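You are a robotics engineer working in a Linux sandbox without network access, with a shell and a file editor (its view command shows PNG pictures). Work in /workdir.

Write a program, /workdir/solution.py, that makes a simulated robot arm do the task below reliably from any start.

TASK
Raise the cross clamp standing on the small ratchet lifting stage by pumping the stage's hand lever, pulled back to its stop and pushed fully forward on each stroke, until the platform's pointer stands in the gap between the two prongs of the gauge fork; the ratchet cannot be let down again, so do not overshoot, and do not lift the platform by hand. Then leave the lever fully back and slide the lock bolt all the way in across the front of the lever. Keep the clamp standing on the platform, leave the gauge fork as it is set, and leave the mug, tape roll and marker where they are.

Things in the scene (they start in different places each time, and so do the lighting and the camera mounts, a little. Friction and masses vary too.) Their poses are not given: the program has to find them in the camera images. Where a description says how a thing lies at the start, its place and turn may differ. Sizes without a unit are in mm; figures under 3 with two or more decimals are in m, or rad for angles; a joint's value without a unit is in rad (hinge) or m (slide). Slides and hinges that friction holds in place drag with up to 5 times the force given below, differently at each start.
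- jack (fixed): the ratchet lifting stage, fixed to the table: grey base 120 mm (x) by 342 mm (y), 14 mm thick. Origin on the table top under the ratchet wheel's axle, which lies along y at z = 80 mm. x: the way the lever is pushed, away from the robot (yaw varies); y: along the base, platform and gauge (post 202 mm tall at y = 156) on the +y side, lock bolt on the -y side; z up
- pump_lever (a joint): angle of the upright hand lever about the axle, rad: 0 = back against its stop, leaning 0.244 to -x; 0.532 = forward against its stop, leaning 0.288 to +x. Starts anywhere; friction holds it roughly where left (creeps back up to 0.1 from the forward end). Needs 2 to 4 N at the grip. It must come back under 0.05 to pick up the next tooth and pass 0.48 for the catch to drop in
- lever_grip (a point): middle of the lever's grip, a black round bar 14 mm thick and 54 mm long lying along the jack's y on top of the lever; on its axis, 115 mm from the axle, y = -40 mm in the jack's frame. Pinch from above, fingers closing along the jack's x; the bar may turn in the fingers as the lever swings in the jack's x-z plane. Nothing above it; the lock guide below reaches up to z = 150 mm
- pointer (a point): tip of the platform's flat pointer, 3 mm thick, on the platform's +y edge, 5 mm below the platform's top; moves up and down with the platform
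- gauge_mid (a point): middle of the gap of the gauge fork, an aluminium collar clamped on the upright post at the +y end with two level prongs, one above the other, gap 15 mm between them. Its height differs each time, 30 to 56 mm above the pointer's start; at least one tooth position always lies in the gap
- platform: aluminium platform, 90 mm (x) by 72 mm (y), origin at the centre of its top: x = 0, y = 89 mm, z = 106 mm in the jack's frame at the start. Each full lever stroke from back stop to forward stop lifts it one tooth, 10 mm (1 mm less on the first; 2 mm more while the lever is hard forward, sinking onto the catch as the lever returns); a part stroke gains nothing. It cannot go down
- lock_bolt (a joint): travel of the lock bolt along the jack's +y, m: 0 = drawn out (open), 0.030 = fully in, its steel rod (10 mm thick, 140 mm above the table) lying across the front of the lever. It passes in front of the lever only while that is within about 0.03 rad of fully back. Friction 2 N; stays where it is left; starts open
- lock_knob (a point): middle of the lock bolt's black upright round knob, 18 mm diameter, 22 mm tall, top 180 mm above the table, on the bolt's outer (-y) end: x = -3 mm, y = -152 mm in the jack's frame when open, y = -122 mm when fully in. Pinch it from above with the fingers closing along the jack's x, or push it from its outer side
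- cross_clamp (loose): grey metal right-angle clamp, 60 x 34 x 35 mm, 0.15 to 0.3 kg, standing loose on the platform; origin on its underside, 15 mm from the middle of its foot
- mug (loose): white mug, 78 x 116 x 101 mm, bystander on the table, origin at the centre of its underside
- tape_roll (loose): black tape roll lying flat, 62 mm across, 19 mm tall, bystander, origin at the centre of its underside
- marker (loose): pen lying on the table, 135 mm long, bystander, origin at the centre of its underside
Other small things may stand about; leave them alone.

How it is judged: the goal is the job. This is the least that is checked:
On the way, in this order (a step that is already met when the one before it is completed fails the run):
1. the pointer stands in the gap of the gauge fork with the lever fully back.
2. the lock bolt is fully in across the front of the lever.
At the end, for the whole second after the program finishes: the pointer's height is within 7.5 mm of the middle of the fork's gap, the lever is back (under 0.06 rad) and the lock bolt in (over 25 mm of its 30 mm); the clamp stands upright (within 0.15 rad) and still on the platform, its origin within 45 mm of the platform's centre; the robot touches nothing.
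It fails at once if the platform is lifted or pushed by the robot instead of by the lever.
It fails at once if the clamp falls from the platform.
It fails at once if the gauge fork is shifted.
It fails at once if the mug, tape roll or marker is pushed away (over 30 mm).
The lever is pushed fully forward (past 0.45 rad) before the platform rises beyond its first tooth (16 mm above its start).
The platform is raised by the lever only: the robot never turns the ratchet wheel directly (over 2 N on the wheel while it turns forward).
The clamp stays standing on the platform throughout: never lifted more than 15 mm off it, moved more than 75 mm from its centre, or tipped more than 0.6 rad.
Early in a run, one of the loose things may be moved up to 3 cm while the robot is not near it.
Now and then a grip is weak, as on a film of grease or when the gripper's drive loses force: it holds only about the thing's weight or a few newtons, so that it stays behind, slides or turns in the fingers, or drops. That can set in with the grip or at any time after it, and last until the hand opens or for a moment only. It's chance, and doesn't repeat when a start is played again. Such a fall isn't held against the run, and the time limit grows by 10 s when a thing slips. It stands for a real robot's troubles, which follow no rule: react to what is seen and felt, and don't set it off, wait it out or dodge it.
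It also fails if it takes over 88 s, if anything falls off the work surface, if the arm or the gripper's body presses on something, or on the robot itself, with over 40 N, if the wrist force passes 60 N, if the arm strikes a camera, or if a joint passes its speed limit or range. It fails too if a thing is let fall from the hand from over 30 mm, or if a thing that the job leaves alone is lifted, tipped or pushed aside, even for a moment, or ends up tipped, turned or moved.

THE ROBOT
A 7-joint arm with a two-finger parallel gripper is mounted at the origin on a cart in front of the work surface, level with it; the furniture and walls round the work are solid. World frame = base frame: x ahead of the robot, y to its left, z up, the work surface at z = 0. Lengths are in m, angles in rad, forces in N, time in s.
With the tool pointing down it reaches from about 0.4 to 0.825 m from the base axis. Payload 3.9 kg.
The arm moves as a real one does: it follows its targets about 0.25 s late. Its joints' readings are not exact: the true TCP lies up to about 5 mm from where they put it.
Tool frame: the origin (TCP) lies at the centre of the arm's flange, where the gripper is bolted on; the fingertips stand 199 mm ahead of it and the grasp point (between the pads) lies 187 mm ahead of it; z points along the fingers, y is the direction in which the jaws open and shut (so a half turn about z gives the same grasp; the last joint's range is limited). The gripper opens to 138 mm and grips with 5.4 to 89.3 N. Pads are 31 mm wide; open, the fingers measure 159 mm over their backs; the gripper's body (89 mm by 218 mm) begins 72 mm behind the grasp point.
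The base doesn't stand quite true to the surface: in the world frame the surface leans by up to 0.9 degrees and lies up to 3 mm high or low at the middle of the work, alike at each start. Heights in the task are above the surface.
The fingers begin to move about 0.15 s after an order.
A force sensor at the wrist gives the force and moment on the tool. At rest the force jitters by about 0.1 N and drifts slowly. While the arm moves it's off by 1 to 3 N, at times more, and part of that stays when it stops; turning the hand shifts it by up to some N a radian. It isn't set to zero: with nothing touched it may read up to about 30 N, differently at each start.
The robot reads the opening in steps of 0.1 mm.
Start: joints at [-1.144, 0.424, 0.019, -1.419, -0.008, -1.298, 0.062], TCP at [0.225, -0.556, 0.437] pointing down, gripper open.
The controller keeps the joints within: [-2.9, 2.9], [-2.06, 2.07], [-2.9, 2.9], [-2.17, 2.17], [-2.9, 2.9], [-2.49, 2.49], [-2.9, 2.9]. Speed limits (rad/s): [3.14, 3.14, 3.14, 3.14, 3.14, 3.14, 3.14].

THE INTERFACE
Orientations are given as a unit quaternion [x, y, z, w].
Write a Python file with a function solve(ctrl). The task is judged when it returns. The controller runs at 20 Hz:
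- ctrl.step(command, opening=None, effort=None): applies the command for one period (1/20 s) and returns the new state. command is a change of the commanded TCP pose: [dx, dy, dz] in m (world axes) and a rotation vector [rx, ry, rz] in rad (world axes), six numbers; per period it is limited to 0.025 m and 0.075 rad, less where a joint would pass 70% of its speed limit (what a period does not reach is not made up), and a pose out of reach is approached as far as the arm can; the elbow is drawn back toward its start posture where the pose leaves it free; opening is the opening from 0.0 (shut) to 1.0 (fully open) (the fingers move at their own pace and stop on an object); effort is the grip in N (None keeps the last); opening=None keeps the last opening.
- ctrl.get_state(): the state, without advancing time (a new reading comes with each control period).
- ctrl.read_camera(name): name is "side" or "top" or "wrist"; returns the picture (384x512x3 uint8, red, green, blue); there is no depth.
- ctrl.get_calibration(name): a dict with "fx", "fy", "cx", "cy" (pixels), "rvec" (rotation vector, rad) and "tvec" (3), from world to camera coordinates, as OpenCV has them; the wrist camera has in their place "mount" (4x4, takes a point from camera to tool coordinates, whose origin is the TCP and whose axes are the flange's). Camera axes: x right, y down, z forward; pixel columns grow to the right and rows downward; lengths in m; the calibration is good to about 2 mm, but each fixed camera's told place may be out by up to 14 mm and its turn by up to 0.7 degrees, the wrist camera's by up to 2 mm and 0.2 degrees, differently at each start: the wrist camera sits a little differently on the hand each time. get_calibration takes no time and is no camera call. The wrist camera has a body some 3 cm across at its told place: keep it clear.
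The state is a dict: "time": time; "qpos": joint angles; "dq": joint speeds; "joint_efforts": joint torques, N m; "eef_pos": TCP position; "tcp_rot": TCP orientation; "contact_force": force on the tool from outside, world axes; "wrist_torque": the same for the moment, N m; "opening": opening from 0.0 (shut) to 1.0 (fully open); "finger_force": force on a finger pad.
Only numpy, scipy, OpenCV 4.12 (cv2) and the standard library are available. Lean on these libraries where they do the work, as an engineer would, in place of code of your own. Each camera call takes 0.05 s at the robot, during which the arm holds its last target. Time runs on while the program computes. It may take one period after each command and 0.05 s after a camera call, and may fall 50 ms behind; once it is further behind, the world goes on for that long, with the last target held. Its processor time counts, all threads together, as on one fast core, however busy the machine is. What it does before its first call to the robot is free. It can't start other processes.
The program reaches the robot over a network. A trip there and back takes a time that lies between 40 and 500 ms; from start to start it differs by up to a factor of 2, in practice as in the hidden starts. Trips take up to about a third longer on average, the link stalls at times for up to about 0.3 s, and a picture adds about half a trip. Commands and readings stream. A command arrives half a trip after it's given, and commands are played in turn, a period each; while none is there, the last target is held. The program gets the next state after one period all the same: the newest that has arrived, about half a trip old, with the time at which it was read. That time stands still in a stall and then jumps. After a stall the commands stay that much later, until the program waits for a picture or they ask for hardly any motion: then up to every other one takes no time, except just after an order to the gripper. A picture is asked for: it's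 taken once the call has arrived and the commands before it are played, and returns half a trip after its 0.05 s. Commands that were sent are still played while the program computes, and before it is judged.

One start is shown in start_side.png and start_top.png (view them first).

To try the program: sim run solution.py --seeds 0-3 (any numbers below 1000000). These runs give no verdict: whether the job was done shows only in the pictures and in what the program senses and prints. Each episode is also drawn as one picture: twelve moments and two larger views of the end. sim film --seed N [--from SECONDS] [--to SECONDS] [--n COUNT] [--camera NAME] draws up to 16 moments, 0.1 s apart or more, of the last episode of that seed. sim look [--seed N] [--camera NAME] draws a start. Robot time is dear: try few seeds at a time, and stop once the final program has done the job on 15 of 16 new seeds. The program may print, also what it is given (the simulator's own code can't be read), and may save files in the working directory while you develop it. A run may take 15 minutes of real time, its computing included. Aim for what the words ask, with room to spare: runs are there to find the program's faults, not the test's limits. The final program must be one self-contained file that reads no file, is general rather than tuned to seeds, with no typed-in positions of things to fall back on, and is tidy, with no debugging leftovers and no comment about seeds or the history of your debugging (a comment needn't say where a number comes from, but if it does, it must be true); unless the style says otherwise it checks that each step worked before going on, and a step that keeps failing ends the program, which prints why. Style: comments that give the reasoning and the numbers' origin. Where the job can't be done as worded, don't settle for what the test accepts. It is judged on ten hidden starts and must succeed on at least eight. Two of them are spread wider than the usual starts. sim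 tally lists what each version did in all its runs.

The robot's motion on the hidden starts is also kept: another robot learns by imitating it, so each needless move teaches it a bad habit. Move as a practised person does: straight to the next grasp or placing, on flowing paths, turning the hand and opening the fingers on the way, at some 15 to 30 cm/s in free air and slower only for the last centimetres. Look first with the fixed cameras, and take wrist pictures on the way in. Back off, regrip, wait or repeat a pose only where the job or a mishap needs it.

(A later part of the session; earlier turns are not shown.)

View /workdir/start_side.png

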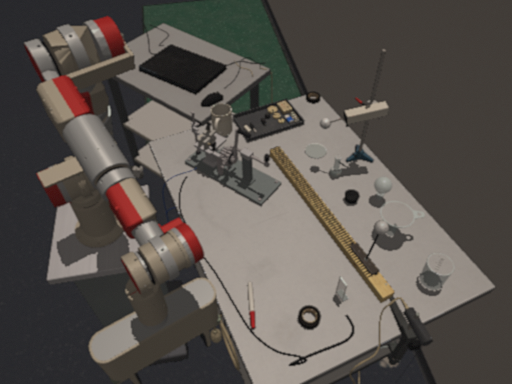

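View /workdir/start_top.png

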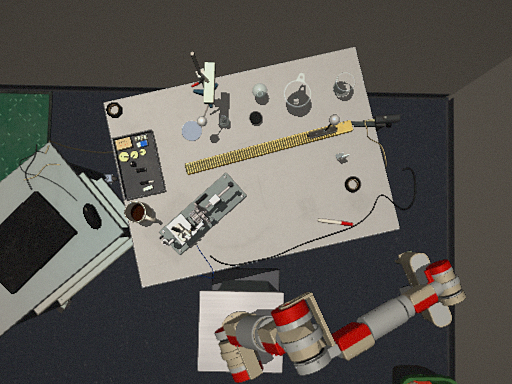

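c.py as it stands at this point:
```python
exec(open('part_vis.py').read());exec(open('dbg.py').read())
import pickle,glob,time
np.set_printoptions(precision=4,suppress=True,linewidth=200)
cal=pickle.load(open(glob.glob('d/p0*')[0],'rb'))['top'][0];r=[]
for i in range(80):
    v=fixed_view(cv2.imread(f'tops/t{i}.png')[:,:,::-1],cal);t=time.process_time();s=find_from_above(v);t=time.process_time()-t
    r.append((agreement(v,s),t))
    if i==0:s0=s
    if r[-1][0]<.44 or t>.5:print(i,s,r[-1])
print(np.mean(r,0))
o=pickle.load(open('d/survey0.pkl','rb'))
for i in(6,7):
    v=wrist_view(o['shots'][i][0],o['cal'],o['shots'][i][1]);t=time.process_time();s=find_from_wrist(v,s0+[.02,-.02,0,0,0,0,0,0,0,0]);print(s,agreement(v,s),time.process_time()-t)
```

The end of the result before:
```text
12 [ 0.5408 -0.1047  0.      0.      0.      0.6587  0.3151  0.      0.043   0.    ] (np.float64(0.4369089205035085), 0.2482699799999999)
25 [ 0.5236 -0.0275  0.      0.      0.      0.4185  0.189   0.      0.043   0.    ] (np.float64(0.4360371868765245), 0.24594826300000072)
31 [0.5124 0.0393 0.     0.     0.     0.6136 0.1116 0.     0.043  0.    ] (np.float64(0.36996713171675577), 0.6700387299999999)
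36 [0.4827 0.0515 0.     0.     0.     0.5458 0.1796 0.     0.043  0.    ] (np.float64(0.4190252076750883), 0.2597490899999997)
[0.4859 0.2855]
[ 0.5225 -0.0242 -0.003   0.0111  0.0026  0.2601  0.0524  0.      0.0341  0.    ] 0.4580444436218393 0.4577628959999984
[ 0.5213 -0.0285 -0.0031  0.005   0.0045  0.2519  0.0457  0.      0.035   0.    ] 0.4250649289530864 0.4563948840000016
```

```bash
cd /workdir; cat > part_arm.py <<'E'


# ---------------------------------------------------------------- moving

def ease(u):
    """Minimum-jerk progress; its top rate is 1.875 times the mean."""
    u = np.clip(u, 0, 1)
    return u ** 3 * (10 - 15 * u + 6 * u * u)


class Arm:
    """Keeps the commanded grasp point and hand orientation, and streams moves to the controller."""

    def __init__(self, ctrl):
        self.ctrl, self.state = ctrl, ctrl.get_state()
        self.calibration = ctrl.get_calibration("wrist")
        self.target, self.hand = self.point, Rotation.from_quat(self.state["tcp_rot"])

    @property
    def point(self):
        """Where the joints' readings put the grasp point."""
        return self.state["eef_pos"] + Rotation.from_quat(self.state["tcp_rot"]).apply([0, 0, GRASP_AHEAD])

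    @property
    def width(self):
        return self.state["opening"] * FULL_OPENING

    def step(self, target=None, hand=None, width=None, effort=None):
        target = self.target if target is None else target
        hand = self.hand if hand is None else hand
        ahead = [0, 0, GRASP_AHEAD]
        shift = target - hand.apply(ahead) - self.target + self.hand.apply(ahead)
        command = np.r_[shift, (hand * self.hand.inv()).as_rotvec()]
        self.state = self.ctrl.step(command, None if width is None else width / FULL_OPENING, effort)
        self.target, self.hand = np.array(target), hand

    def glide(self, points, hand=None, speed=0.3, turned_by=1.0, width=None):
        """Follow the Bezier curve from the present target through the control points to the last."""
        hand = self.hand if hand is None else hand
        curve = BPoly(np.array([self.target, *points])[:, None], [0, 1])(np.linspace(0, 1, 60))
        run = np.r_[0, np.cumsum(np.linalg.norm(np.diff(curve, axis=0), axis=1) + 1e-9)]
        turn = Slerp([0, 1], Rotation.concatenate([self.hand, hand]))
        angle = (hand * self.hand.inv()).magnitude()
        seconds = max(1.875 * run[-1] / speed, 1.875 * angle / 1.35 / turned_by, 0.5)
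        for u in np.linspace(0, 1, int(seconds / PERIOD) + 2)[1:]:
            target = [np.interp(ease(u) * run[-1], run, axis) for axis in curve.T]
            self.step(np.array(target), turn(ease(u / turned_by)), width)

    def settle(self, tolerance=0.003):
        for _ in range(30):
            self.step()
            if np.linalg.norm(self.point - self.target) < tolerance or np.abs(self.state["dq"]).max() < 0.02:
                break

    def look(self):
        picture = self.ctrl.read_camera("wrist")
        self.state = self.ctrl.get_state()
        return wrist_view(picture, self.calibration, self.state)


def hand_over(jack, yaw, tilt=0.0):
    """The hand pointing down, its camera's side turned yaw from the jack's x and leaning out by tilt."""
    return Rotation.from_matrix(jack_axes(jack)) * Rotation.from_euler("ZXY", [yaw, 180, -tilt], degrees=True)
E
cat > part_log.py <<'E'


import pickle as _pk, time as _tm, traceback as _tb
_solve = solve
NOTES = []
class _Spy:
    def __init__(s, c): s.c, s.log, s.pics = c, [], []
    def step(s, cmd, opening=None, effort=None):
        st = s.c.step(cmd, opening, effort); s.log.append((np.array(cmd), opening, effort, st)); return st
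    def get_state(s): return s.c.get_state()
    def get_calibration(s, n): return s.c.get_calibration(n)
    def read_camera(s, n):
        p = s.c.read_camera(n); s.pics.append((n, p, s.c.get_calibration(n), s.c.get_state(), len(s.log))); return p
_TG = []
_st = Arm.step
def _step(self, *a, **k):
    _st(self, *a, **k); _TG.append((self.target.copy(), self.point))
Arm.step = _step
def solve(ctrl):
    spy = _Spy(ctrl)
    try: _solve(spy)
    except Exception: print(_tb.format_exc())
    name = f'/workdir/d/run_{int(_tm.time()*10)%10**7}.pkl'
    _pk.dump(dict(log=spy.log, pics=spy.pics, tg=_TG, notes=NOTES), open(name, 'wb')); print(name)
E
cat > part_exp.py <<'E'

def solve(ctrl):
    np.set_printoptions(precision=4,suppress=True,linewidth=200)
    jack=find_from_above(fixed_view(ctrl.read_camera('top'),ctrl.get_calibration('top')));print(jack)
    arm=Arm(ctrl);print(arm.state['time'],arm.state['eef_pos'])
    arm.glide([in_world(jack,[.025,.088,.25])],hand_over(jack,8,31),speed=.45,width=.044)
    arm.settle();print(arm.state['time'],arm.point-arm.target)
    v=arm.look();print(arm.state['time'],arm.point-arm.target)
    jack=find_from_wrist(v,jack);print(jack,agreement(v,jack));NOTES.append(jack)
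    def grip(a): return in_world(jack,[LEVER_LENGTH*np.sin(a-BACK_LEAN),-.044,AXLE_Z+LEVER_LENGTH*np.cos(a-BACK_LEAN)])
    a=jack[LEVER];g=grip(a);up=np.array([0,0,1.])
    arm.glide([g+up*.07,g+up*.06,g],hand_over(jack,90),turned_by=.85)
    arm.settle();NOTES.append(len(_TG))
    arm.step(width=0,effort=20)
    v=arm.look();j2=refine(v,jack,[.006,.006,.006,.012,.012,.02,.05,0,0,0],(8,6,4,3,2,2));print(j2,agreement(v,j2))
    for i in range(12):arm.step()
    X=jack_axes(jack)[:,0];f0=arm.state['contact_force']
    def go(b,n):
        nonlocal a
        for u in np.linspace(0,1,n+1)[1:]:arm.step(grip(a+(b-a)*ease(u)))
        a=b
    def creep(sg):
        nonlocal a
        for i in range(70):
            a+=sg*.0003/.115;arm.step(grip(a))
            if -sg*(arm.state['contact_force']-f0)@X>14:break
        for i in range(12):arm.step()
    go(.04,16);creep(-1);go(.49,20);creep(1);go(.02,20)
    for i in range(10):arm.step()
    v=arm.look()
    go(.53,20);go(0,20);go(.53,16);go(0,16)
    for i in range(15):arm.step()
    v=arm.look()
    arm.step(width=.044)
    for i in range(15):arm.step()
    v=arm.look()
E
cat > show.py <<'E'
exec(open('part_vis.py').read())
import pickle,sys,glob
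np.set_printoptions(precision=1,suppress=True,linewidth=200,formatter={'float':'{:7.1f}'.format})
f=sys.argv[1] if sys.argv[1]!='-' else sorted(glob.glob('d/run_*'))[-1]
o=pickle.load(open(f,'rb'));jack=o['notes'][0];i0=o['notes'][1];A=jack_axes(jack);f0=o['log'][i0-1][3]['contact_force']
a=int(sys.argv[2]) if len(sys.argv)>2 else i0-15;b=int(sys.argv[3]) if len(sys.argv)>3 else len(o['log'])
for i in range(a,min(b,len(o['log']))):
    s=o['log'][i][3];t,p=o['tg'][i]
    print(i,'%.2f'%s['time'],in_jack(jack,t)*1e3,in_jack(jack,p)*1e3,(s['contact_force']-f0)@A,'%.1f %.1f'%(s['opening']*138,s['finger_force']),'PIC' if any(q[4]==i+1 for q in o['pics']) else '')
E
cat part_vis.py part_arm.py part_exp.py part_log.py > exp.py; sim run exp.py --seeds 1; python3 show.py -
```

```text
seed 1: ran (28.08 s, 0.17 s of it while the program computed)
  peaks (forces smoothed over 0.04 s; joint_speed as a share of its limit): {'wrist_N': 23.62, 'joint_speed': 0.5}
  printed:
    [0.516  0.0702 0.     0.     0.     0.3282 0.2603 0.     0.043  0.    ]
    0.275 [ 0.2274 -0.5557  0.4278]
    5.0083 [ 0.0004 -0.0001  0.008 ]
    5.325 [ 0.0004 -0.0001  0.0079]
    [ 0.5235  0.0549 -0.0032  0.0098  0.006   0.3315  0.2476  0.      0.0443  0.    ] 0.46045740860201423
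    [ 0.5274  0.0532 -0.0036  0.0079 -0.0005  0.3354  0.2567  0.      0.0443  0.    ] 0.45373944852837006
    /workdir/d/run_2184062.pkl
seed 1 drawn, picture: /workdir/pics/film_3_1.png
1 run
160 8.72 [    0.4   -44.0   195.0] [   -0.7   -36.6   203.2] [   -0.1    -0.5    -0.3] 44.0 0.0 
161 8.78 [    0.4   -44.0   195.0] [   -1.6   -38.1   203.0] [    0.4    -0.1    -0.3] 44.0 0.0 
162 8.83 [    0.4   -44.0   195.0] [   -2.1   -38.9   202.8] [   -0.1    -0.4     0.1] 44.0 0.0 
163 8.88 [    0.4   -44.0   195.0] [   -2.6   -39.5   202.6] [   -0.3    -0.3     0.1] 44.0 0.0 
164 8.93 [    0.4   -44.0   195.0] [   -2.9   -39.7   202.4] [   -0.4     0.1    -0.2] 44.0 0.0 
165 8.97 [    0.4   -44.0   195.0] [   -3.1   -39.7   202.4] [   -0.5     0.1    -0.6] 44.0 0.0 
166 9.02 [    0.4   -44.0   195.0] [   -3.0   -39.9   202.7] [   -0.5    -0.2    -0.5] 44.0 0.0 
167 9.07 [    0.4   -44.0   195.0] [   -2.5   -40.3   203.2] [    0.2    -0.2    -0.0] 44.0 0.0 
168 9.12 [    0.4   -44.0   195.0] [   -2.0   -40.4   203.5] [   -0.2    -0.2     0.2] 44.0 0.0 
169 9.18 [    0.4   -44.0   195.0] [   -1.8   -40.5   203.7] [    0.1    -0.4     0.1] 44.0 0.0 
170 9.22 [    0.4   -44.0   195.0] [   -1.5   -40.6   203.9] [    0.3    -0.3     0.2] 44.0 0.0 
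171 9.28 [    0.4   -44.0   195.0] [   -1.4   -40.7   204.0] [   -0.0    -0.0    -0.0] 44.0 0.0 
172 9.33 [    0.4   -44.0   195.0] [   -1.2   -40.7   204.1] [   -0.0     0.0     0.1] 44.0 0.0 
173 9.37 [    0.4   -44.0   195.0] [   -1.1   -40.7   204.2] [   -0.0    -0.1     0.1] 44.0 0.0 
174 9.43 [    0.4   -44.0   195.0] [   -1.0   -40.7   204.2] [    0.0     0.0     0.0] 44.0 0.0 
175 9.47 [    0.4   -44.0   195.0] [   -0.9   -40.7   204.3] [   -0.0    -0.1    -0.0] 44.0 0.0 PIC
176 9.84 [    0.4   -44.0   195.0] [   -0.6   -40.4   204.4] [   -0.1    -0.1     0.3] 34.7 0.0 
177 9.90 [    0.4   -44.0   195.0] [   -0.0   -40.4   204.4] [   -0.0     0.6    -0.7] 20.9 0.1 
178 9.95 [    0.4   -44.0   195.0] [    2.1   -40.4   204.4] [    1.3    -2.2     1.4] 13.7 19.3 
179 10.00 [    0.4   -44.0   195.0] [    1.7   -40.5   204.4] [    1.4     0.6    -2.1] 13.7 20.0 
180 10.05 [    0.4   -44.0   195.0] [    1.6   -40.4   204.4] [    2.7    -0.8    -2.6] 13.7 20.0 
181 10.07 [    0.4   -44.0   195.0] [    1.6   -40.4   204.4] [    3.0    -0.4    -2.6] 13.7 20.0 
182 10.12 [    0.4   -44.0   195.0] [    1.5   -40.4   204.4] [    3.5    -0.7    -3.1] 13.7 20.0 
183 10.15 [    0.4   -44.0   195.0] [    1.3   -40.4   204.4] [    3.4    -0.6    -2.7] 13.7 20.0 
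184 10.20 [    0.4   -44.0   195.0] [    1.1   -40.4   204.4] [    4.0    -0.6    -2.8] 13.7 20.0 
185 10.27 [    0.4   -44.0   195.0] [    0.9   -40.4   204.4] [    4.2    -0.7    -3.1] 13.7 20.0 
186 10.30 [    0.4   -44.0   195.0] [    0.9   -40.4   204.4] [    4.5    -0.6    -3.4] 13.7 20.0 
187 10.38 [    0.4   -44.0   195.0] [    0.7   -40.4   204.4] [    4.6    -0.5    -3.5] 13.7 20.0 
188 10.44 [    0.4   -44.0   195.0] [    0.5   -40.4   204.4] [    4.9    -0.3    -2.6] 13.7 20.0 
189 10.49 [    0.0   -44.0   195.0] [    0.2   -40.4   204.5] [    4.7    -0.2    -3.2] 13.7 20.0 
190 10.54 [   -0.8   -44.0   195.0] [   -0.1   -40.4   204.5] [    4.5     0.0    -3.1] 13.7 20.0 
191 10.59 [   -2.1   -44.0   195.0] [   -0.2   -40.4   204.5] [    4.8     0.1    -3.1] 13.7 20.0 
192 10.65 [   -3.9   -44.0   194.9] [   -0.3   -40.4   204.5] [    4.7     0.2    -3.0] 13.7 20.0 
193 10.70 [   -6.2   -44.0   194.8] [   -0.4   -40.4   204.5] [    4.7     0.2    -2.8] 13.7 20.0 
194 10.75 [   -8.7   -44.0   194.7] [   -0.6   -40.4   204.5] [    4.8     0.3    -2.9] 13.7 20.0 
195 10.80 [  -11.5   -44.0   194.4] [   -0.8   -40.4   204.5] [    4.5     0.5    -2.9] 13.7 20.0 
196 10.83 [  -14.3   -44.0   194.1] [   -0.9   -40.5   204.5] [    4.8     0.7    -3.0] 13.7 20.0 
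197 10.87 [  -16.8   -44.0   193.8] [   -1.0   -40.5   204.5] [    4.6     0.8    -3.0] 13.7 20.0 
198 10.92 [  -19.1   -44.0   193.4] [   -1.2   -40.5   204.5] [    4.9     1.2    -3.0] 13.7 20.0 
199 10.98 [  -20.9   -44.0   193.1] [   -1.5   -40.5   204.4] [    5.6     1.7     0.0] 13.7 20.0 
200 11.03 [  -22.2   -44.0   192.8] [   -3.0   -40.5   204.4] [    4.8     1.6     1.6] 13.7 20.0 
201 11.07 [  -22.9   -44.0   192.7] [   -4.6   -40.6   204.4] [    4.0     2.5     2.1] 13.7 20.0 
202 11.12 [  -23.2   -44.0   192.6] [   -6.6   -40.6   204.4] [    5.2     2.1     2.7] 13.7 20.0 
203 11.19 [  -23.3   -44.0   192.6] [  -10.6   -40.6   204.2] [    3.9     2.7     4.1] 13.7 20.0 
204 11.25 [  -23.6   -44.0   192.6] [  -13.5   -40.6   203.9] [    4.5     2.3     4.0] 13.7 20.0 
205 11.29 [  -23.9   -44.0   192.5] [  -15.8   -40.6   203.7] [    3.5     2.6     4.2] 13.7 20.0 
206 11.33 [  -24.2   -44.0   192.4] [  -17.8   -40.6   203.4] [    3.6     3.3     4.5] 13.7 20.0 
207 11.38 [  -24.5   -44.0   192.4] [  -19.5   -40.6   203.2] [    4.0     2.7     4.6] 13.7 20.0 
208 11.45 [  -24.8   -44.0   192.3] [  -21.5   -40.6   202.9] [    3.6     2.1     4.3] 13.7 20.0 
209 11.49 [  -25.1   -44.0   192.2] [  -22.3   -40.7   202.7] [    3.6     2.2     4.4] 13.7 20.0 
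210 11.53 [  -25.4   -44.0   192.2] [  -22.8   -40.6   202.7] [    3.6     2.1     4.5] 13.7 20.0 
211 11.57 [  -25.6   -44.0   192.1] [  -23.5   -40.6   202.5] [    3.6     2.5     4.8] 13.7 20.0 
212 11.64 [  -25.9   -44.0   192.0] [  -24.2   -40.7   202.4] [    3.4     2.4     5.1] 13.7 20.0 
213 11.68 [  -26.2   -44.0   192.0] [  -24.2   -40.7   202.4] [    4.1     2.4     4.9] 13.7 20.0 
214 11.72 [  -26.5   -44.0   191.9] [  -24.2   -40.7   202.4] [    4.7     2.3     5.2] 13.7 20.0 
215 11.79 [  -26.8   -44.0   191.8] [  -24.2   -40.6   202.4] [    5.5     2.4     5.0] 13.7 20.0 
216 11.83 [  -27.1   -44.0   191.8] [  -24.3   -40.6   202.4] [    5.8     2.2     5.2] 13.7 20.0 
217 11.90 [  -27.4   -44.0   191.7] [  -24.3   -40.6   202.4] [    6.4     2.2     5.1] 13.7 20.0 
218 11.94 [  -27.7   -44.0   191.6] [  -24.3   -40.6   202.4] [    6.8     2.0     4.9] 13.7 20.0 
219 11.99 [  -28.0   -44.0   191.5] [  -24.3   -40.6   202.4] [    7.3     1.7     4.9] 13.7 20.0 
220 12.05 [  -28.3   -44.0   191.5] [  -24.3   -40.6   202.4] [    7.7     1.8     4.8] 13.7 20.0 
221 12.10 [  -28.6   -44.0   191.4] [  -24.4   -40.6   202.4] [    8.2     1.8     4.6] 13.7 20.0 
222 12.12 [  -28.8   -44.0   191.3] [  -24.4   -40.6   202.4] [    8.4     1.7     4.7] 13.7 20.0 
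223 12.15 [  -29.1   -44.0   191.2] [  -24.4   -40.6   202.4] [    8.5     1.8     4.6] 13.7 20.0 
224 12.25 [  -29.4   -44.0   191.2] [  -24.4   -40.6   202.4] [    9.4     1.8     4.7] 13.7 20.0 
225 12.28 [  -29.7   -44.0   191.1] [  -24.4   -40.6   202.4] [    9.6     1.7     4.6] 13.7 20.0 
226 12.35 [  -30.0   -44.0   191.0] [  -24.4   -40.6   202.4] [   10.2     1.4     4.7] 13.7 20.0 
227 12.39 [  -30.3   -44.0   190.9] [  -24.5   -40.6   202.4] [   10.5     1.4     4.6] 13.7 20.0 
228 12.43 [  -30.6   -44.0   190.9] [  -24.5   -40.6   202.4] [   10.6     1.5     4.8] 13.7 20.0 
229 12.49 [  -30.9   -44.0   190.8] [  -24.5   -40.6   202.4] [   11.1     1.5     4.9] 13.7 20.0 
230 12.54 [  -31.2   -44.0   190.7] [  -24.5   -40.6   202.4] [   11.5     1.5     4.8] 13.7 20.0 
231 12.59 [  -31.5   -44.0   190.6] [  -24.5   -40.6   202.4] [   12.2     1.7     4.8] 13.7 20.0 
232 12.62 [  -31.7   -44.0   190.5] [  -24.5   -40.6   202.4] [   12.3     1.5     4.8] 13.7 20.0 
233 12.69 [  -32.0   -44.0   190.4] [  -24.6   -40.6   202.4] [   12.7     1.6     5.0] 13.7 20.0 
234 12.75 [  -32.3   -44.0   190.4] [  -24.6   -40.6   202.4] [   13.0     1.4     4.9] 13.7 20.0 
235 12.79 [  -32.6   -44.0   190.3] [  -24.6   -40.6   202.4] [   13.4     1.5     4.8] 13.7 20.0 
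236 12.82 [  -32.9   -44.0   190.2] [  -24.6   -40.6   202.4] [   13.8     1.4     4.8] 13.7 20.0 
237 12.89 [  -33.2   -44.0   190.1] [  -24.6   -40.6   202.4] [   14.4     1.3     4.7] 13.7 20.0 
238 12.95 [  -33.5   -44.0   190.0] [  -24.7   -40.6   202.4] [   14.8     1.4     4.9] 13.7 20.0 
239 13.00 [  -33.8   -44.0   189.9] [  -24.7   -40.6   202.4] [   15.2     1.0     4.8] 13.7 20.0 
240 13.05 [  -34.0   -44.0   189.8] [  -24.7   -40.6   202.4] [   15.5     1.2     4.8] 13.7 20.0 
241 13.10 [  -34.3   -44.0   189.8] [  -24.7   -40.6   202.4] [   16.0     1.2     4.7] 13.7 20.0 
242 13.14 [  -34.6   -44.0   189.7] [  -24.7   -40.6   202.4] [   16.3     1.1     4.9] 13.7 20.0 
243 13.18 [  -34.9   -44.0   189.6] [  -24.7   -40.6   202.4] [   16.6     1.1     4.8] 13.7 20.0 
244 13.20 [  -35.2   -44.0   189.5] [  -24.7   -40.6   202.4] [   16.6     1.0     4.9] 13.7 20.0 
245 13.25 [  -35.5   -44.0   189.4] [  -24.8   -40.6   202.4] [   17.3     1.1     4.8] 13.7 20.0 
246 13.35 [  -35.8   -44.0   189.3] [  -24.8   -40.6   202.3] [   18.1     0.9     4.8] 13.7 20.0 
247 13.40 [  -36.0   -44.0   189.2] [  -24.8   -40.6   202.3] [   18.3     0.8     4.9] 13.7 20.0 
248 13.45 [  -36.3   -44.0   189.1] [  -24.8   -40.6   202.3] [   18.7     0.7     4.9] 13.7 20.0 
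249 13.50 [  -36.3   -44.0   189.1] [  -24.9   -40.6   202.3] [   19.1     0.9     5.0] 13.7 20.0 
250 13.55 [  -36.3   -44.0   189.1] [  -24.9   -40.6   202.3] [   19.6     0.8     5.0] 13.7 20.0 
251 13.58 [  -36.3   -44.0   189.1] [  -24.9   -40.6   202.3] [   19.6     0.8     4.9] 13.7 20.0 
252 13.62 [  -36.3   -44.0   189.1] [  -24.9   -40.6   202.3] [   20.2     0.7     4.9] 13.7 20.0 
253 13.70 [  -36.3   -44.0   189.1] [  -24.9   -40.6   202.3] [   20.6     0.7     4.6] 13.7 20.0 
254 13.75 [  -36.3   -44.0   189.1] [  -24.9   -40.5   202.3] [   20.9     0.7     4.5] 13.7 20.0 
255 13.78 [  -36.3   -44.0   189.1] [  -24.9   -40.5   202.3] [   21.0     0.6     4.3] 13.7 20.0 
256 13.82 [  -36.3   -44.0   189.1] [  -24.9   -40.6   202.3] [   21.2     0.7     3.9] 13.7 20.0 
257 13.90 [  -36.3   -44.0   189.1] [  -24.9   -40.5   202.3] [   21.2     0.8     3.9] 13.7 20.0 
258 13.95 [  -36.3   -44.0   189.1] [  -25.0   -40.5   202.3] [   21.2     0.8     3.8] 13.7 20.0 
259 13.99 [  -36.3   -44.0   189.1] [  -24.9   -40.5   202.3] [   21.4     0.7     3.7] 13.7 20.0 
260 14.04 [  -36.3   -44.0   189.1] [  -25.0   -40.5   202.3] [   21.4     0.7     3.6] 13.7 20.0 
261 14.10 [  -36.3   -44.0   189.1] [  -25.0   -40.5   202.3] [   21.4     0.8     3.4] 13.7 20.0 
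262 14.12 [  -35.8   -44.0   189.3] [  -25.0   -40.5   202.3] [   21.5     0.6     3.2] 13.7 20.0 
263 14.17 [  -34.7   -44.0   189.6] [  -25.0   -40.5   202.3] [   21.6     0.6     3.2] 13.7 20.0 
264 14.25 [  -32.7   -44.0   190.2] [  -25.0   -40.5   202.3] [   21.7     0.6     2.9] 13.7 20.0 
265 14.30 [  -29.9   -44.0   191.1] [  -25.0   -40.5   202.3] [   21.8     0.5     2.7] 13.7 20.0 
266 14.35 [  -26.1   -44.0   192.0] [  -25.0   -40.5   202.3] [   21.9     0.4     2.6] 13.7 20.0 
267 14.38 [  -21.5   -44.0   193.0] [  -25.0   -40.5   202.3] [   21.9     0.4     2.4] 13.7 20.0 
268 14.40 [  -16.2   -44.0   193.9] [  -25.0   -40.5   202.4] [   22.0     0.5     2.4] 13.7 20.0 
269 14.50 [  -10.4   -44.0   194.5] [  -25.0   -40.5   202.4] [   22.1     0.2     1.8] 13.7 20.0 
270 14.54 [   -4.3   -44.0   194.9] [  -25.0   -40.5   202.4] [   22.1    -0.2     1.9] 13.7 20.0 
271 14.60 [    1.7   -44.0   195.0] [  -25.0   -40.5   202.4] [   21.6    -0.9     1.3] 13.7 20.0 
272 14.64 [    7.6   -44.0   194.8] [  -24.9   -40.5   202.4] [   17.7    -0.5    -0.5] 13.7 20.0 
273 14.68 [   12.9   -44.0   194.3] [  -24.8   -40.5   202.4] [   14.9    -0.3    -1.2] 13.7 20.0 
274 14.75 [   17.6   -44.0   193.6] [  -24.5   -40.5   202.5] [    9.9    -0.3    -1.0] 13.7 20.0 
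275 14.79 [   21.4   -44.0   193.0] [  -24.3   -40.5   202.5] [    5.8    -0.2     0.3] 13.7 20.0 
276 14.84 [   24.3   -44.0   192.4] [  -24.1   -40.6   202.4] [    0.2     1.3     1.5] 13.7 20.0 
277 14.89 [   26.3   -44.0   191.9] [  -23.5   -40.6   202.5] [   -1.3     1.2     1.3] 13.7 20.0 
278 14.93 [   27.5   -44.0   191.7] [  -21.3   -40.7   202.9] [   -5.9     3.9     7.5] 13.7 20.0 
279 14.99 [   27.9   -44.0   191.6] [  -14.2   -40.7   203.9] [   -8.2     4.5    14.0] 13.7 20.0 
280 15.04 [   28.0   -44.0   191.5] [   -8.7   -40.7   204.3] [   -8.0     4.7    14.8] 13.7 20.0 
281 15.10 [   28.3   -44.0   191.5] [   -1.7   -40.7   204.4] [   -6.8     4.0    15.1] 13.7 20.0 
282 15.15 [   28.6   -44.0   191.4] [    3.3   -40.7   204.3] [   -5.7     4.1    14.1] 13.7 20.0 
283 15.19 [   28.9   -44.0   191.3] [    6.9   -40.6   204.0] [   -5.1     4.4    13.1] 13.7 20.0 
284 15.25 [   29.2   -44.0   191.2] [   11.0   -40.6   203.6] [   -4.2     4.6    12.9] 13.7 20.0 
285 15.30 [   29.5   -44.0   191.2] [   13.6   -40.6   203.2] [   -4.1     5.0    12.5] 13.7 20.0 
286 15.35 [   29.7   -44.0   191.1] [   15.5   -40.6   202.9] [   -3.5     3.8    12.8] 13.7 20.0 
287 15.38 [   30.0   -44.0   191.0] [   16.2   -40.6   202.8] [   -3.3     3.5    12.6] 13.7 20.0 
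288 15.43 [   30.3   -44.0   190.9] [   17.4   -40.6   202.6] [   -3.7     3.8    13.0] 13.7 20.0 
289 15.49 [   30.6   -44.0   190.8] [   18.6   -40.6   202.4] [   -3.6     3.9    12.4] 13.7 20.0 
290 15.53 [   30.9   -44.0   190.8] [   19.1   -40.6   202.3] [   -3.7     4.3    12.1] 13.7 20.0 
291 15.53 [   31.2   -44.0   190.7] [   19.1   -40.6   202.3] [   -3.7     4.3    12.1] 13.7 20.0 
292 15.64 [   31.5   -44.0   190.6] [   20.1   -40.6   202.1] [   -4.0     4.0    11.7] 13.7 20.0 
293 15.69 [   31.8   -44.0   190.5] [   20.5   -40.6   202.0] [   -3.7     4.2    11.7] 13.7 20.0 
294 15.71 [   32.1   -44.0   190.4] [   20.6   -40.6   202.0] [   -4.0     4.2    11.8] 13.7 20.0 
295 15.76 [   32.3   -44.0   190.4] [   21.0   -40.6   201.9] [   -3.7     4.5    11.6] 13.7 20.0 
296 15.85 [   32.6   -44.0   190.3] [   21.6   -40.6   201.8] [   -3.8     4.3    11.9] 13.7 20.0 
297 15.90 [   32.9   -44.0   190.2] [   21.9   -40.6   201.7] [   -3.8     4.3    11.5] 13.7 20.0 
298 15.94 [   33.2   -44.0   190.1] [   22.2   -40.6   201.6] [   -3.5     4.1    11.8] 13.7 20.0 
299 16.00 [   33.5   -44.0   190.0] [   22.6   -40.6   201.6] [   -3.8     3.9    11.9] 13.7 20.0 
300 16.05 [   33.8   -44.0   189.9] [   22.9   -40.6   201.5] [   -3.9     4.2    11.8] 13.7 20.0 
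301 16.10 [   34.1   -44.0   189.8] [   23.2   -40.6   201.4] [   -3.9     3.9    11.9] 13.7 20.0 
302 16.13 [   34.4   -44.0   189.7] [   23.5   -40.6   201.4] [   -3.9     4.0    11.7] 13.7 20.0 
303 16.20 [   34.6   -44.0   189.7] [   23.9   -40.6   201.2] [   -3.8     4.2    11.9] 13.7 20.0 
304 16.25 [   34.9   -44.0   189.6] [   24.2   -40.6   201.2] [   -3.5     4.2    11.8] 13.7 20.0 
305 16.30 [   35.2   -44.0   189.5] [   24.5   -40.6   201.1] [   -3.3     4.5    11.9] 13.7 20.0 
< truncated lines 159-198 >
...6.4   -40.6   197.5] [   -2.6     4.0    12.7] 13.7 20.0 
346 18.35 [   46.7   -44.0   185.1] [   36.4   -40.6   197.5] [   -3.5     4.2    14.0] 13.7 20.0 
347 18.39 [   47.0   -44.0   185.0] [   36.5   -40.6   197.5] [   -4.0     4.2    14.5] 13.7 20.0 
348 18.44 [   47.2   -44.0   184.8] [   36.5   -40.6   197.4] [   -4.7     4.6    15.4] 13.7 20.0 
349 18.49 [   47.5   -44.0   184.7] [   36.5   -40.6   197.4] [   -5.4     4.8    16.0] 13.7 20.0 
350 18.53 [   47.8   -44.0   184.6] [   36.5   -40.6   197.4] [   -5.8     4.8    16.7] 13.7 20.0 
351 18.59 [   47.8   -44.0   184.6] [   36.5   -40.6   197.4] [   -6.4     5.0    17.2] 13.7 20.0 
352 18.65 [   47.8   -44.0   184.6] [   36.6   -40.6   197.4] [   -7.0     5.1    18.0] 13.7 20.0 
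353 18.69 [   47.8   -44.0   184.6] [   36.6   -40.6   197.4] [   -7.3     5.1    18.7] 13.7 20.0 
354 18.72 [   47.8   -44.0   184.6] [   36.6   -40.6   197.4] [   -7.7     5.2    19.0] 13.7 20.0 
355 18.80 [   47.8   -44.0   184.6] [   36.6   -40.6   197.3] [   -8.6     5.4    20.1] 13.7 20.0 
356 18.82 [   47.8   -44.0   184.6] [   36.6   -40.6   197.3] [   -8.8     5.5    20.6] 13.7 20.0 
357 18.88 [   47.8   -44.0   184.6] [   36.7   -40.6   197.3] [   -9.4     5.6    21.1] 13.7 20.0 
358 18.95 [   47.8   -44.0   184.6] [   36.7   -40.6   197.3] [   -9.7     5.7    21.5] 13.7 20.0 
359 18.98 [   47.8   -44.0   184.6] [   36.7   -40.6   197.3] [   -9.9     5.7    21.7] 13.7 20.0 
360 19.04 [   47.8   -44.0   184.6] [   36.7   -40.6   197.3] [  -10.1     5.6    21.9] 13.7 20.0 
361 19.10 [   47.8   -44.0   184.6] [   36.7   -40.6   197.3] [  -10.1     5.8    22.0] 13.7 20.0 
362 19.15 [   47.8   -44.0   184.6] [   36.7   -40.6   197.3] [  -10.3     5.6    22.0] 13.7 20.0 
363 19.18 [   47.7   -44.0   184.6] [   36.7   -40.6   197.3] [  -10.4     5.7    22.2] 13.7 20.0 
364 19.22 [   47.2   -44.0   184.9] [   36.7   -40.6   197.3] [  -10.3     5.6    22.2] 13.7 20.0 
365 19.27 [   46.0   -44.0   185.4] [   36.7   -40.6   197.3] [  -10.4     5.6    22.2] 13.7 20.0 
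366 19.34 [   43.8   -44.0   186.3] [   36.7   -40.6   197.3] [  -10.3     5.7    22.2] 13.7 20.0 
367 19.38 [   40.6   -44.0   187.6] [   36.7   -40.6   197.3] [  -10.4     5.6    22.2] 13.7 20.0 
368 19.45 [   36.4   -44.0   189.1] [   36.7   -40.6   197.3] [  -10.3     5.5    22.3] 13.7 20.0 
369 19.48 [   31.2   -44.0   190.7] [   36.7   -40.6   197.3] [  -10.3     5.5    22.2] 13.7 20.0 
370 19.53 [   25.3   -44.0   192.2] [   36.7   -40.6   197.3] [  -10.3     5.6    22.2] 13.7 20.0 
371 19.59 [   18.7   -44.0   193.5] [   36.7   -40.6   197.3] [  -10.4     5.6    22.2] 13.7 20.0 
372 19.65 [   11.7   -44.0   194.4] [   36.7   -40.6   197.3] [  -10.3     5.6    22.2] 13.7 20.0 
373 19.70 [    4.8   -44.0   194.9] [   36.7   -40.6   197.4] [   -9.5     5.0    17.3] 13.7 20.0 
374 19.75 [   -1.9   -44.0   195.0] [   36.5   -40.5   197.5] [   -3.6     2.7    10.9] 13.7 20.0 
375 19.77 [   -8.1   -44.0   194.7] [   36.4   -40.5   197.6] [   -0.4     1.6     7.8] 13.7 20.0 
376 19.85 [  -13.5   -44.0   194.2] [   35.5   -40.4   197.9] [    2.8     0.4     3.1] 13.7 20.0 
377 19.90 [  -17.9   -44.0   193.6] [   32.2   -40.4   198.8] [    4.6     0.6     1.1] 13.7 20.0 
378 19.95 [  -21.3   -44.0   193.0] [   27.7   -40.4   200.1] [    5.8    -0.0     2.0] 13.7 20.0 
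379 19.99 [  -23.6   -44.0   192.6] [   22.8   -40.4   201.3] [    5.0     0.1     2.4] 13.7 20.0 
380 20.05 [  -24.9   -44.0   192.3] [   15.5   -40.4   202.7] [    4.4     0.8     2.9] 13.7 20.0 
381 20.10 [  -25.5   -44.0   192.1] [    9.5   -40.5   203.5] [    4.9     1.5     3.0] 13.7 20.0 
382 20.15 [  -25.5   -44.0   192.1] [    3.5   -40.5   204.0] [    4.4     1.1     4.7] 13.7 20.0 
383 20.20 [  -25.5   -44.0   192.1] [   -2.4   -40.5   204.2] [    4.8     1.8     5.8] 13.7 20.0 
384 20.23 [  -25.5   -44.0   192.1] [   -5.3   -40.5   204.2] [    4.7     1.8     5.7] 13.7 20.0 
385 20.27 [  -25.5   -44.0   192.1] [  -10.7   -40.6   203.9] [    4.3     1.6     5.6] 13.7 20.0 
386 20.34 [  -25.5   -44.0   192.1] [  -16.5   -40.6   203.4] [    3.3     1.1     5.8] 13.7 20.0 
387 20.39 [  -25.5   -44.0   192.1] [  -19.9   -40.6   202.6] [    3.3     0.4     3.7] 13.7 20.0 
388 20.45 [  -25.5   -44.0   192.1] [  -22.5   -40.6   201.9] [    4.3     0.6     1.6] 13.7 20.0 
389 20.49 [  -25.5   -44.0   192.1] [  -23.5   -40.6   201.6] [    4.3     0.4     1.6] 13.7 20.0 
390 20.54 [  -25.5   -44.0   192.1] [  -24.2   -40.6   201.4] [    5.5     0.5     1.5] 13.7 20.0 
391 20.57 [  -25.5   -44.0   192.1] [  -24.2   -40.6   201.4] [    6.1    -0.0     1.9] 13.7 20.0 
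392 20.61 [  -25.5   -44.0   192.1] [  -24.2   -40.6   201.4] [    6.7    -0.0     1.4] 13.7 20.0 PIC
393 21.00 [  -25.5   -44.0   192.1] [  -24.3   -40.6   201.4] [    8.1     0.3     1.5] 13.7 20.0 
394 21.06 [  -25.1   -44.0   192.2] [  -24.3   -40.6   201.4] [    8.2     0.3     1.6] 13.7 20.0 
395 21.10 [  -24.0   -44.0   192.5] [  -24.3   -40.6   201.4] [    8.2     0.3     1.5] 13.7 20.0 
396 21.15 [  -22.2   -44.0   192.8] [  -24.3   -40.6   201.4] [    8.2     0.3     1.4] 13.7 20.0 
397 21.20 [  -19.6   -44.0   193.3] [  -24.3   -40.6   201.4] [    8.3     0.4     1.5] 13.7 20.0 
398 21.26 [  -16.1   -44.0   193.9] [  -24.3   -40.6   201.4] [    8.3     0.3     1.5] 13.7 20.0 
399 21.28 [  -11.9   -44.0   194.4] [  -24.3   -40.6   201.4] [    8.3     0.3     1.5] 13.7 20.0 
400 21.33 [   -7.1   -44.0   194.8] [  -24.3   -40.6   201.4] [    8.3     0.4     1.6] 13.7 20.0 
401 21.41 [   -1.9   -44.0   195.0] [  -24.3   -40.7   201.4] [    8.3     0.4     1.4] 13.7 20.0 
402 21.42 [    3.6   -44.0   194.9] [  -24.3   -40.6   201.4] [    8.3     0.4     1.6] 13.7 20.0 
403 21.47 [    9.0   -44.0   194.6] [  -24.3   -40.6   201.4] [    8.2     0.3     1.5] 13.7 20.0 
404 21.54 [   14.2   -44.0   194.1] [  -24.2   -40.6   201.5] [    5.9     1.0    -2.8] 13.7 20.0 
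405 21.59 [   19.0   -44.0   193.4] [  -24.1   -40.7   201.5] [    3.2     1.6    -2.2] 13.7 20.0 
406 21.63 [   23.2   -44.0   192.6] [  -24.0   -40.7   201.5] [   -0.2     2.3    -1.8] 13.7 20.0 
407 21.68 [   26.6   -44.0   191.9] [  -22.7   -40.7   201.8] [    0.2     2.5    -2.2] 13.7 20.0 
408 21.76 [   29.2   -44.0   191.2] [  -17.4   -40.7   202.9] [   -5.7     3.6     5.8] 13.7 20.0 
409 21.80 [   30.9   -44.0   190.8] [  -13.5   -40.8   203.4] [   -7.5     4.6     9.0] 13.7 20.0 
410 21.84 [   32.0   -44.0   190.5] [   -8.7   -40.8   203.7] [   -6.9     4.1    10.0] 13.7 20.0 
411 21.89 [   32.4   -44.0   190.3] [   -3.0   -40.7   203.8] [   -7.7     3.7     9.9] 13.7 20.0 
412 21.96 [   32.4   -44.0   190.3] [    3.9   -40.7   203.6] [   -5.9     4.6     9.4] 13.7 20.0 
413 22.00 [   32.4   -44.0   190.3] [    7.8   -40.7   203.3] [   -5.4     4.3     9.3] 13.7 20.0 
414 22.04 [   31.9   -44.0   190.5] [   11.2   -40.7   202.9] [   -4.5     3.8     9.7] 13.7 20.0 
415 22.09 [   30.9   -44.0   190.8] [   14.8   -40.7   202.4] [   -3.7     4.3     9.6] 13.7 20.0 
416 22.13 [   29.0   -44.0   191.3] [   17.2   -40.7   202.0] [   -3.9     4.1     8.7] 13.7 20.0 
417 22.18 [   26.3   -44.0   191.9] [   19.1   -40.7   201.7] [   -3.9     4.5     8.6] 13.7 20.0 
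418 22.25 [   22.8   -44.0   192.7] [   21.4   -40.7   201.2] [   -3.4     3.7     9.0] 13.7 20.0 
419 22.31 [   18.5   -44.0   193.5] [   22.5   -40.7   201.0] [   -3.6     3.6     8.6] 13.7 20.0 
420 22.36 [   13.5   -44.0   194.2] [   22.9   -40.6   200.9] [   -3.7     3.8     8.6] 13.7 20.0 
421 22.41 [    8.1   -44.0   194.7] [   22.9   -40.6   200.9] [   -3.5     3.9     7.5] 13.7 20.0 
422 22.46 [    2.4   -44.0   195.0] [   22.9   -40.6   200.9] [   -3.6     3.8     8.1] 13.7 20.0 
423 22.48 [   -3.3   -44.0   195.0] [   22.9   -40.7   200.9] [   -3.5     3.8     7.7] 13.7 20.0 
424 22.53 [   -8.7   -44.0   194.7] [   22.9   -40.6   200.9] [   -3.4     3.9     7.4] 13.7 20.0 
425 22.61 [  -13.7   -44.0   194.2] [   22.3   -40.6   201.0] [    1.0     1.9     3.7] 13.7 20.0 
426 22.66 [  -18.0   -44.0   193.6] [   20.7   -40.5   201.3] [    0.4     0.4     2.4] 13.7 20.0 
427 22.69 [  -21.6   -44.0   192.9] [   20.1   -40.5   201.4] [    1.8     0.1     0.8] 13.7 20.0 
428 22.75 [  -24.3   -44.0   192.4] [   16.4   -40.5   202.0] [    5.6    -0.8    -2.7] 13.7 20.0 
429 22.81 [  -26.2   -44.0   192.0] [   10.4   -40.5   202.8] [    4.5    -0.3    -1.1] 13.7 20.0 
430 22.86 [  -27.3   -44.0   191.7] [    4.5   -40.6   203.4] [    4.9     0.7    -0.1] 13.7 20.0 
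431 22.88 [  -27.7   -44.0   191.6] [    1.6   -40.6   203.5] [    4.0     0.8    -0.5] 13.7 20.0 
432 22.96 [  -27.8   -44.0   191.6] [   -6.5   -40.6   203.6] [    4.2     0.7    -0.1] 13.7 20.0 
433 23.01 [  -27.7   -44.0   191.6] [  -11.4   -40.6   203.3] [    3.8     0.6    -0.6] 13.7 20.0 
434 23.06 [  -26.8   -44.0   191.8] [  -15.7   -40.6   202.9] [    3.4     0.8    -1.8] 13.7 20.0 
435 23.10 [  -24.9   -44.0   192.3] [  -18.6   -40.7   202.6] [    3.8     1.0    -3.1] 13.7 20.0 
436 23.15 [  -21.6   -44.0   192.9] [  -21.1   -40.7   202.2] [    4.8    -0.1    -3.0] 13.7 20.0 
437 23.19 [  -17.0   -44.0   193.7] [  -23.1   -40.7   201.9] [    5.2     0.0    -3.0] 13.7 20.0 
438 23.24 [  -11.3   -44.0   194.4] [  -24.3   -40.7   201.7] [    6.8     0.3    -4.7] 13.7 20.0 
439 23.30 [   -4.7   -44.0   194.9] [  -24.3   -40.7   201.7] [    8.7    -0.2    -3.7] 13.7 20.0 
440 23.36 [    2.4   -44.0   195.0] [  -24.3   -40.6   201.7] [    8.8    -0.4    -4.2] 13.7 20.0 
441 23.40 [    9.5   -44.0   194.6] [  -24.3   -40.7   201.7] [    8.7    -0.4    -3.5] 13.7 20.0 
442 23.45 [   16.1   -44.0   193.9] [  -24.3   -40.6   201.7] [    8.8    -0.3    -3.7] 13.7 20.0 
443 23.48 [   21.8   -44.0   192.9] [  -24.3   -40.7   201.7] [    8.6    -0.4    -4.5] 13.7 20.0 
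444 23.55 [   26.3   -44.0   191.9] [  -24.2   -40.7   201.8] [    3.7     1.1    -6.8] 13.7 20.0 
445 23.59 [   29.6   -44.0   191.1] [  -23.9   -40.7   201.8] [   -0.6     2.3    -6.3] 13.7 20.0 
446 23.64 [   31.5   -44.0   190.6] [  -21.8   -40.7   202.3] [   -0.7     2.0    -6.7] 13.7 20.0 
447 23.69 [   32.3   -44.0   190.4] [  -17.9   -40.8   203.0] [   -5.0     3.3     1.3] 13.7 20.0 
448 23.74 [   32.4   -44.0   190.3] [  -12.3   -40.9   204.0] [   -8.7     3.7     7.3] 13.7 20.0 
449 23.80 [   32.3   -44.0   190.4] [   -4.3   -40.9   204.5] [   -6.2     3.1     7.8] 13.7 20.0 
450 23.85 [   31.5   -44.0   190.6] [    1.8   -40.9   204.4] [   -6.1     4.0     8.3] 13.7 20.0 
451 23.90 [   29.6   -44.0   191.1] [    7.2   -40.9   204.0] [   -5.6     4.3     8.8] 13.7 20.0 
452 23.94 [   26.3   -44.0   191.9] [   11.2   -40.8   203.6] [   -4.3     4.3     8.1] 13.7 20.0 
453 24.00 [   21.8   -44.0   192.9] [   15.6   -40.8   203.0] [   -3.8     5.0     7.6] 13.7 20.0 
454 24.05 [   16.1   -44.0   193.9] [   18.2   -40.8   202.5] [   -4.3     4.2     7.2] 13.7 20.0 
455 24.09 [    9.5   -44.0   194.6] [   19.7   -40.8   202.3] [   -4.5     4.0     7.0] 13.7 20.0 
456 24.15 [    2.4   -44.0   195.0] [   20.6   -40.8   202.1] [   -4.6     4.0     7.1] 13.7 20.0 
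457 24.19 [   -4.7   -44.0   194.9] [   20.7   -40.8   202.0] [   -4.5     4.0     7.0] 13.7 20.0 
458 24.23 [  -11.3   -44.0   194.4] [   20.7   -40.8   202.1] [   -4.3     3.9     5.8] 13.7 20.0 
459 24.30 [  -17.0   -44.0   193.7] [   20.7   -40.8   202.1] [   -3.9     3.6     5.0] 13.7 20.0 
460 24.36 [  -21.6   -44.0   192.9] [   20.2   -40.7   202.2] [    0.0     1.5     1.7] 13.7 20.0 
461 24.39 [  -24.9   -44.0   192.3] [   19.0   -40.7   202.4] [    0.6     0.9     0.2] 13.7 20.0 
462 24.44 [  -26.8   -44.0   191.8] [   17.5   -40.7   202.6] [    0.7     0.8    -0.2] 13.7 20.0 
463 24.49 [  -27.7   -44.0   191.6] [   14.3   -40.6   202.9] [    5.7    -0.4    -1.7] 13.7 20.0 
464 24.56 [  -27.8   -44.0   191.6] [    6.4   -40.7   203.8] [    3.8     0.4    -0.8] 13.7 20.0 
465 24.60 [  -27.8   -44.0   191.6] [    0.8   -40.7   204.2] [    3.1     0.9     0.5] 13.7 20.0 
466 24.65 [  -27.8   -44.0   191.6] [   -5.5   -40.8   204.2] [    3.6     1.8     0.3] 13.7 20.0 
467 24.71 [  -27.8   -44.0   191.6] [  -12.1   -40.8   203.9] [    3.5     1.8     1.1] 13.7 20.0 
468 24.75 [  -27.8   -44.0   191.6] [  -16.1   -40.8   203.5] [    4.1     1.0    -0.4] 13.7 20.0 
469 24.80 [  -27.8   -44.0   191.6] [  -19.5   -40.8   203.1] [    4.1     0.9     0.1] 13.7 20.0 
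470 24.85 [  -27.8   -44.0   191.6] [  -22.1   -40.8   202.7] [    4.2     0.2     1.3] 13.7 20.0 
471 24.90 [  -27.8   -44.0   191.6] [  -24.2   -40.9   202.3] [    3.9     0.3     0.9] 13.7 20.0 
472 24.95 [  -27.8   -44.0   191.6] [  -24.3   -40.8   202.3] [    7.1     0.2     1.0] 13.7 20.0 
473 24.98 [  -27.8   -44.0   191.6] [  -24.3   -40.8   202.3] [    8.0     0.0     0.7] 13.7 20.0 
474 25.03 [  -27.8   -44.0   191.6] [  -24.3   -40.8   202.3] [    8.9    -0.1     0.8] 13.7 20.0 
475 25.11 [  -27.8   -44.0   191.6] [  -24.4   -40.8   202.3] [    9.6    -0.1     0.8] 13.7 20.0 
476 25.16 [  -27.8   -44.0   191.6] [  -24.4   -40.8   202.3] [    9.9    -0.1     0.7] 13.7 20.0 
477 25.19 [  -27.8   -44.0   191.6] [  -24.4   -40.8   202.3] [   10.1    -0.2     0.7] 13.7 20.0 
478 25.23 [  -27.8   -44.0   191.6] [  -24.4   -40.8   202.3] [   10.0    -0.0     0.8] 13.7 20.0 
479 25.31 [  -27.8   -44.0   191.6] [  -24.4   -40.8   202.3] [   10.3    -0.0     0.8] 13.7 20.0 PIC
480 25.65 [  -27.8   -44.0   191.6] [  -24.4   -40.8   202.3] [   10.5     0.3     0.8] 13.7 20.0 
481 25.69 [  -27.8   -44.0   191.6] [  -24.4   -40.8   202.3] [   10.6     0.4     0.7] 13.7 20.0 
482 25.75 [  -27.8   -44.0   191.6] [  -24.4   -40.8   202.3] [   10.5     0.4     0.8] 13.7 20.0 
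483 25.80 [  -27.8   -44.0   191.6] [  -24.4   -40.8   202.3] [   10.5     0.4     0.8] 13.7 20.0 
484 25.85 [  -27.8   -44.0   191.6] [  -24.4   -40.8   202.3] [   10.6     0.4     0.7] 13.7 20.0 
485 25.88 [  -27.8   -44.0   191.6] [  -24.4   -40.8   202.3] [   10.5     0.4     0.8] 13.7 20.0 
486 25.96 [  -27.8   -44.0   191.6] [  -27.7   -41.0   201.6] [    1.7     0.1     2.2] 21.3 0.3 
487 25.98 [  -27.8   -44.0   191.6] [  -29.3   -41.2   201.1] [   -0.1    -0.3    -0.6] 24.8 0.0 
488 26.02 [  -27.8   -44.0   191.6] [  -33.7   -41.2   200.2] [   -2.7     0.9     0.2] 36.0 0.0 
489 26.11 [  -27.8   -44.0   191.6] [  -33.1   -43.1   200.3] [    0.5    -0.5    -0.1] 42.6 0.0 
490 26.16 [  -27.8   -44.0   191.6] [  -31.9   -43.9   200.2] [    1.0    -0.7    -0.7] 43.5 0.0 
491 26.21 [  -27.8   -44.0   191.6] [  -32.3   -43.9   200.3] [    0.1     0.0    -0.2] 43.9 0.0 
492 26.25 [  -27.8   -44.0   191.6] [  -32.8   -43.5   200.2] [    0.1    -0.3    -0.3] 43.9 0.0 
493 26.30 [  -27.8   -44.0   191.6] [  -32.9   -43.1   200.2] [   -0.1    -0.2    -0.1] 44.0 0.0 
494 26.36 [  -27.8   -44.0   191.6] [  -32.5   -42.8   200.3] [    0.3    -0.2    -0.1] 44.0 0.0 
495 26.38 [  -27.8   -44.0   191.6] [  -32.4   -42.7   200.2] [    0.1    -0.1    -0.5] 44.0 0.0 PIC
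```

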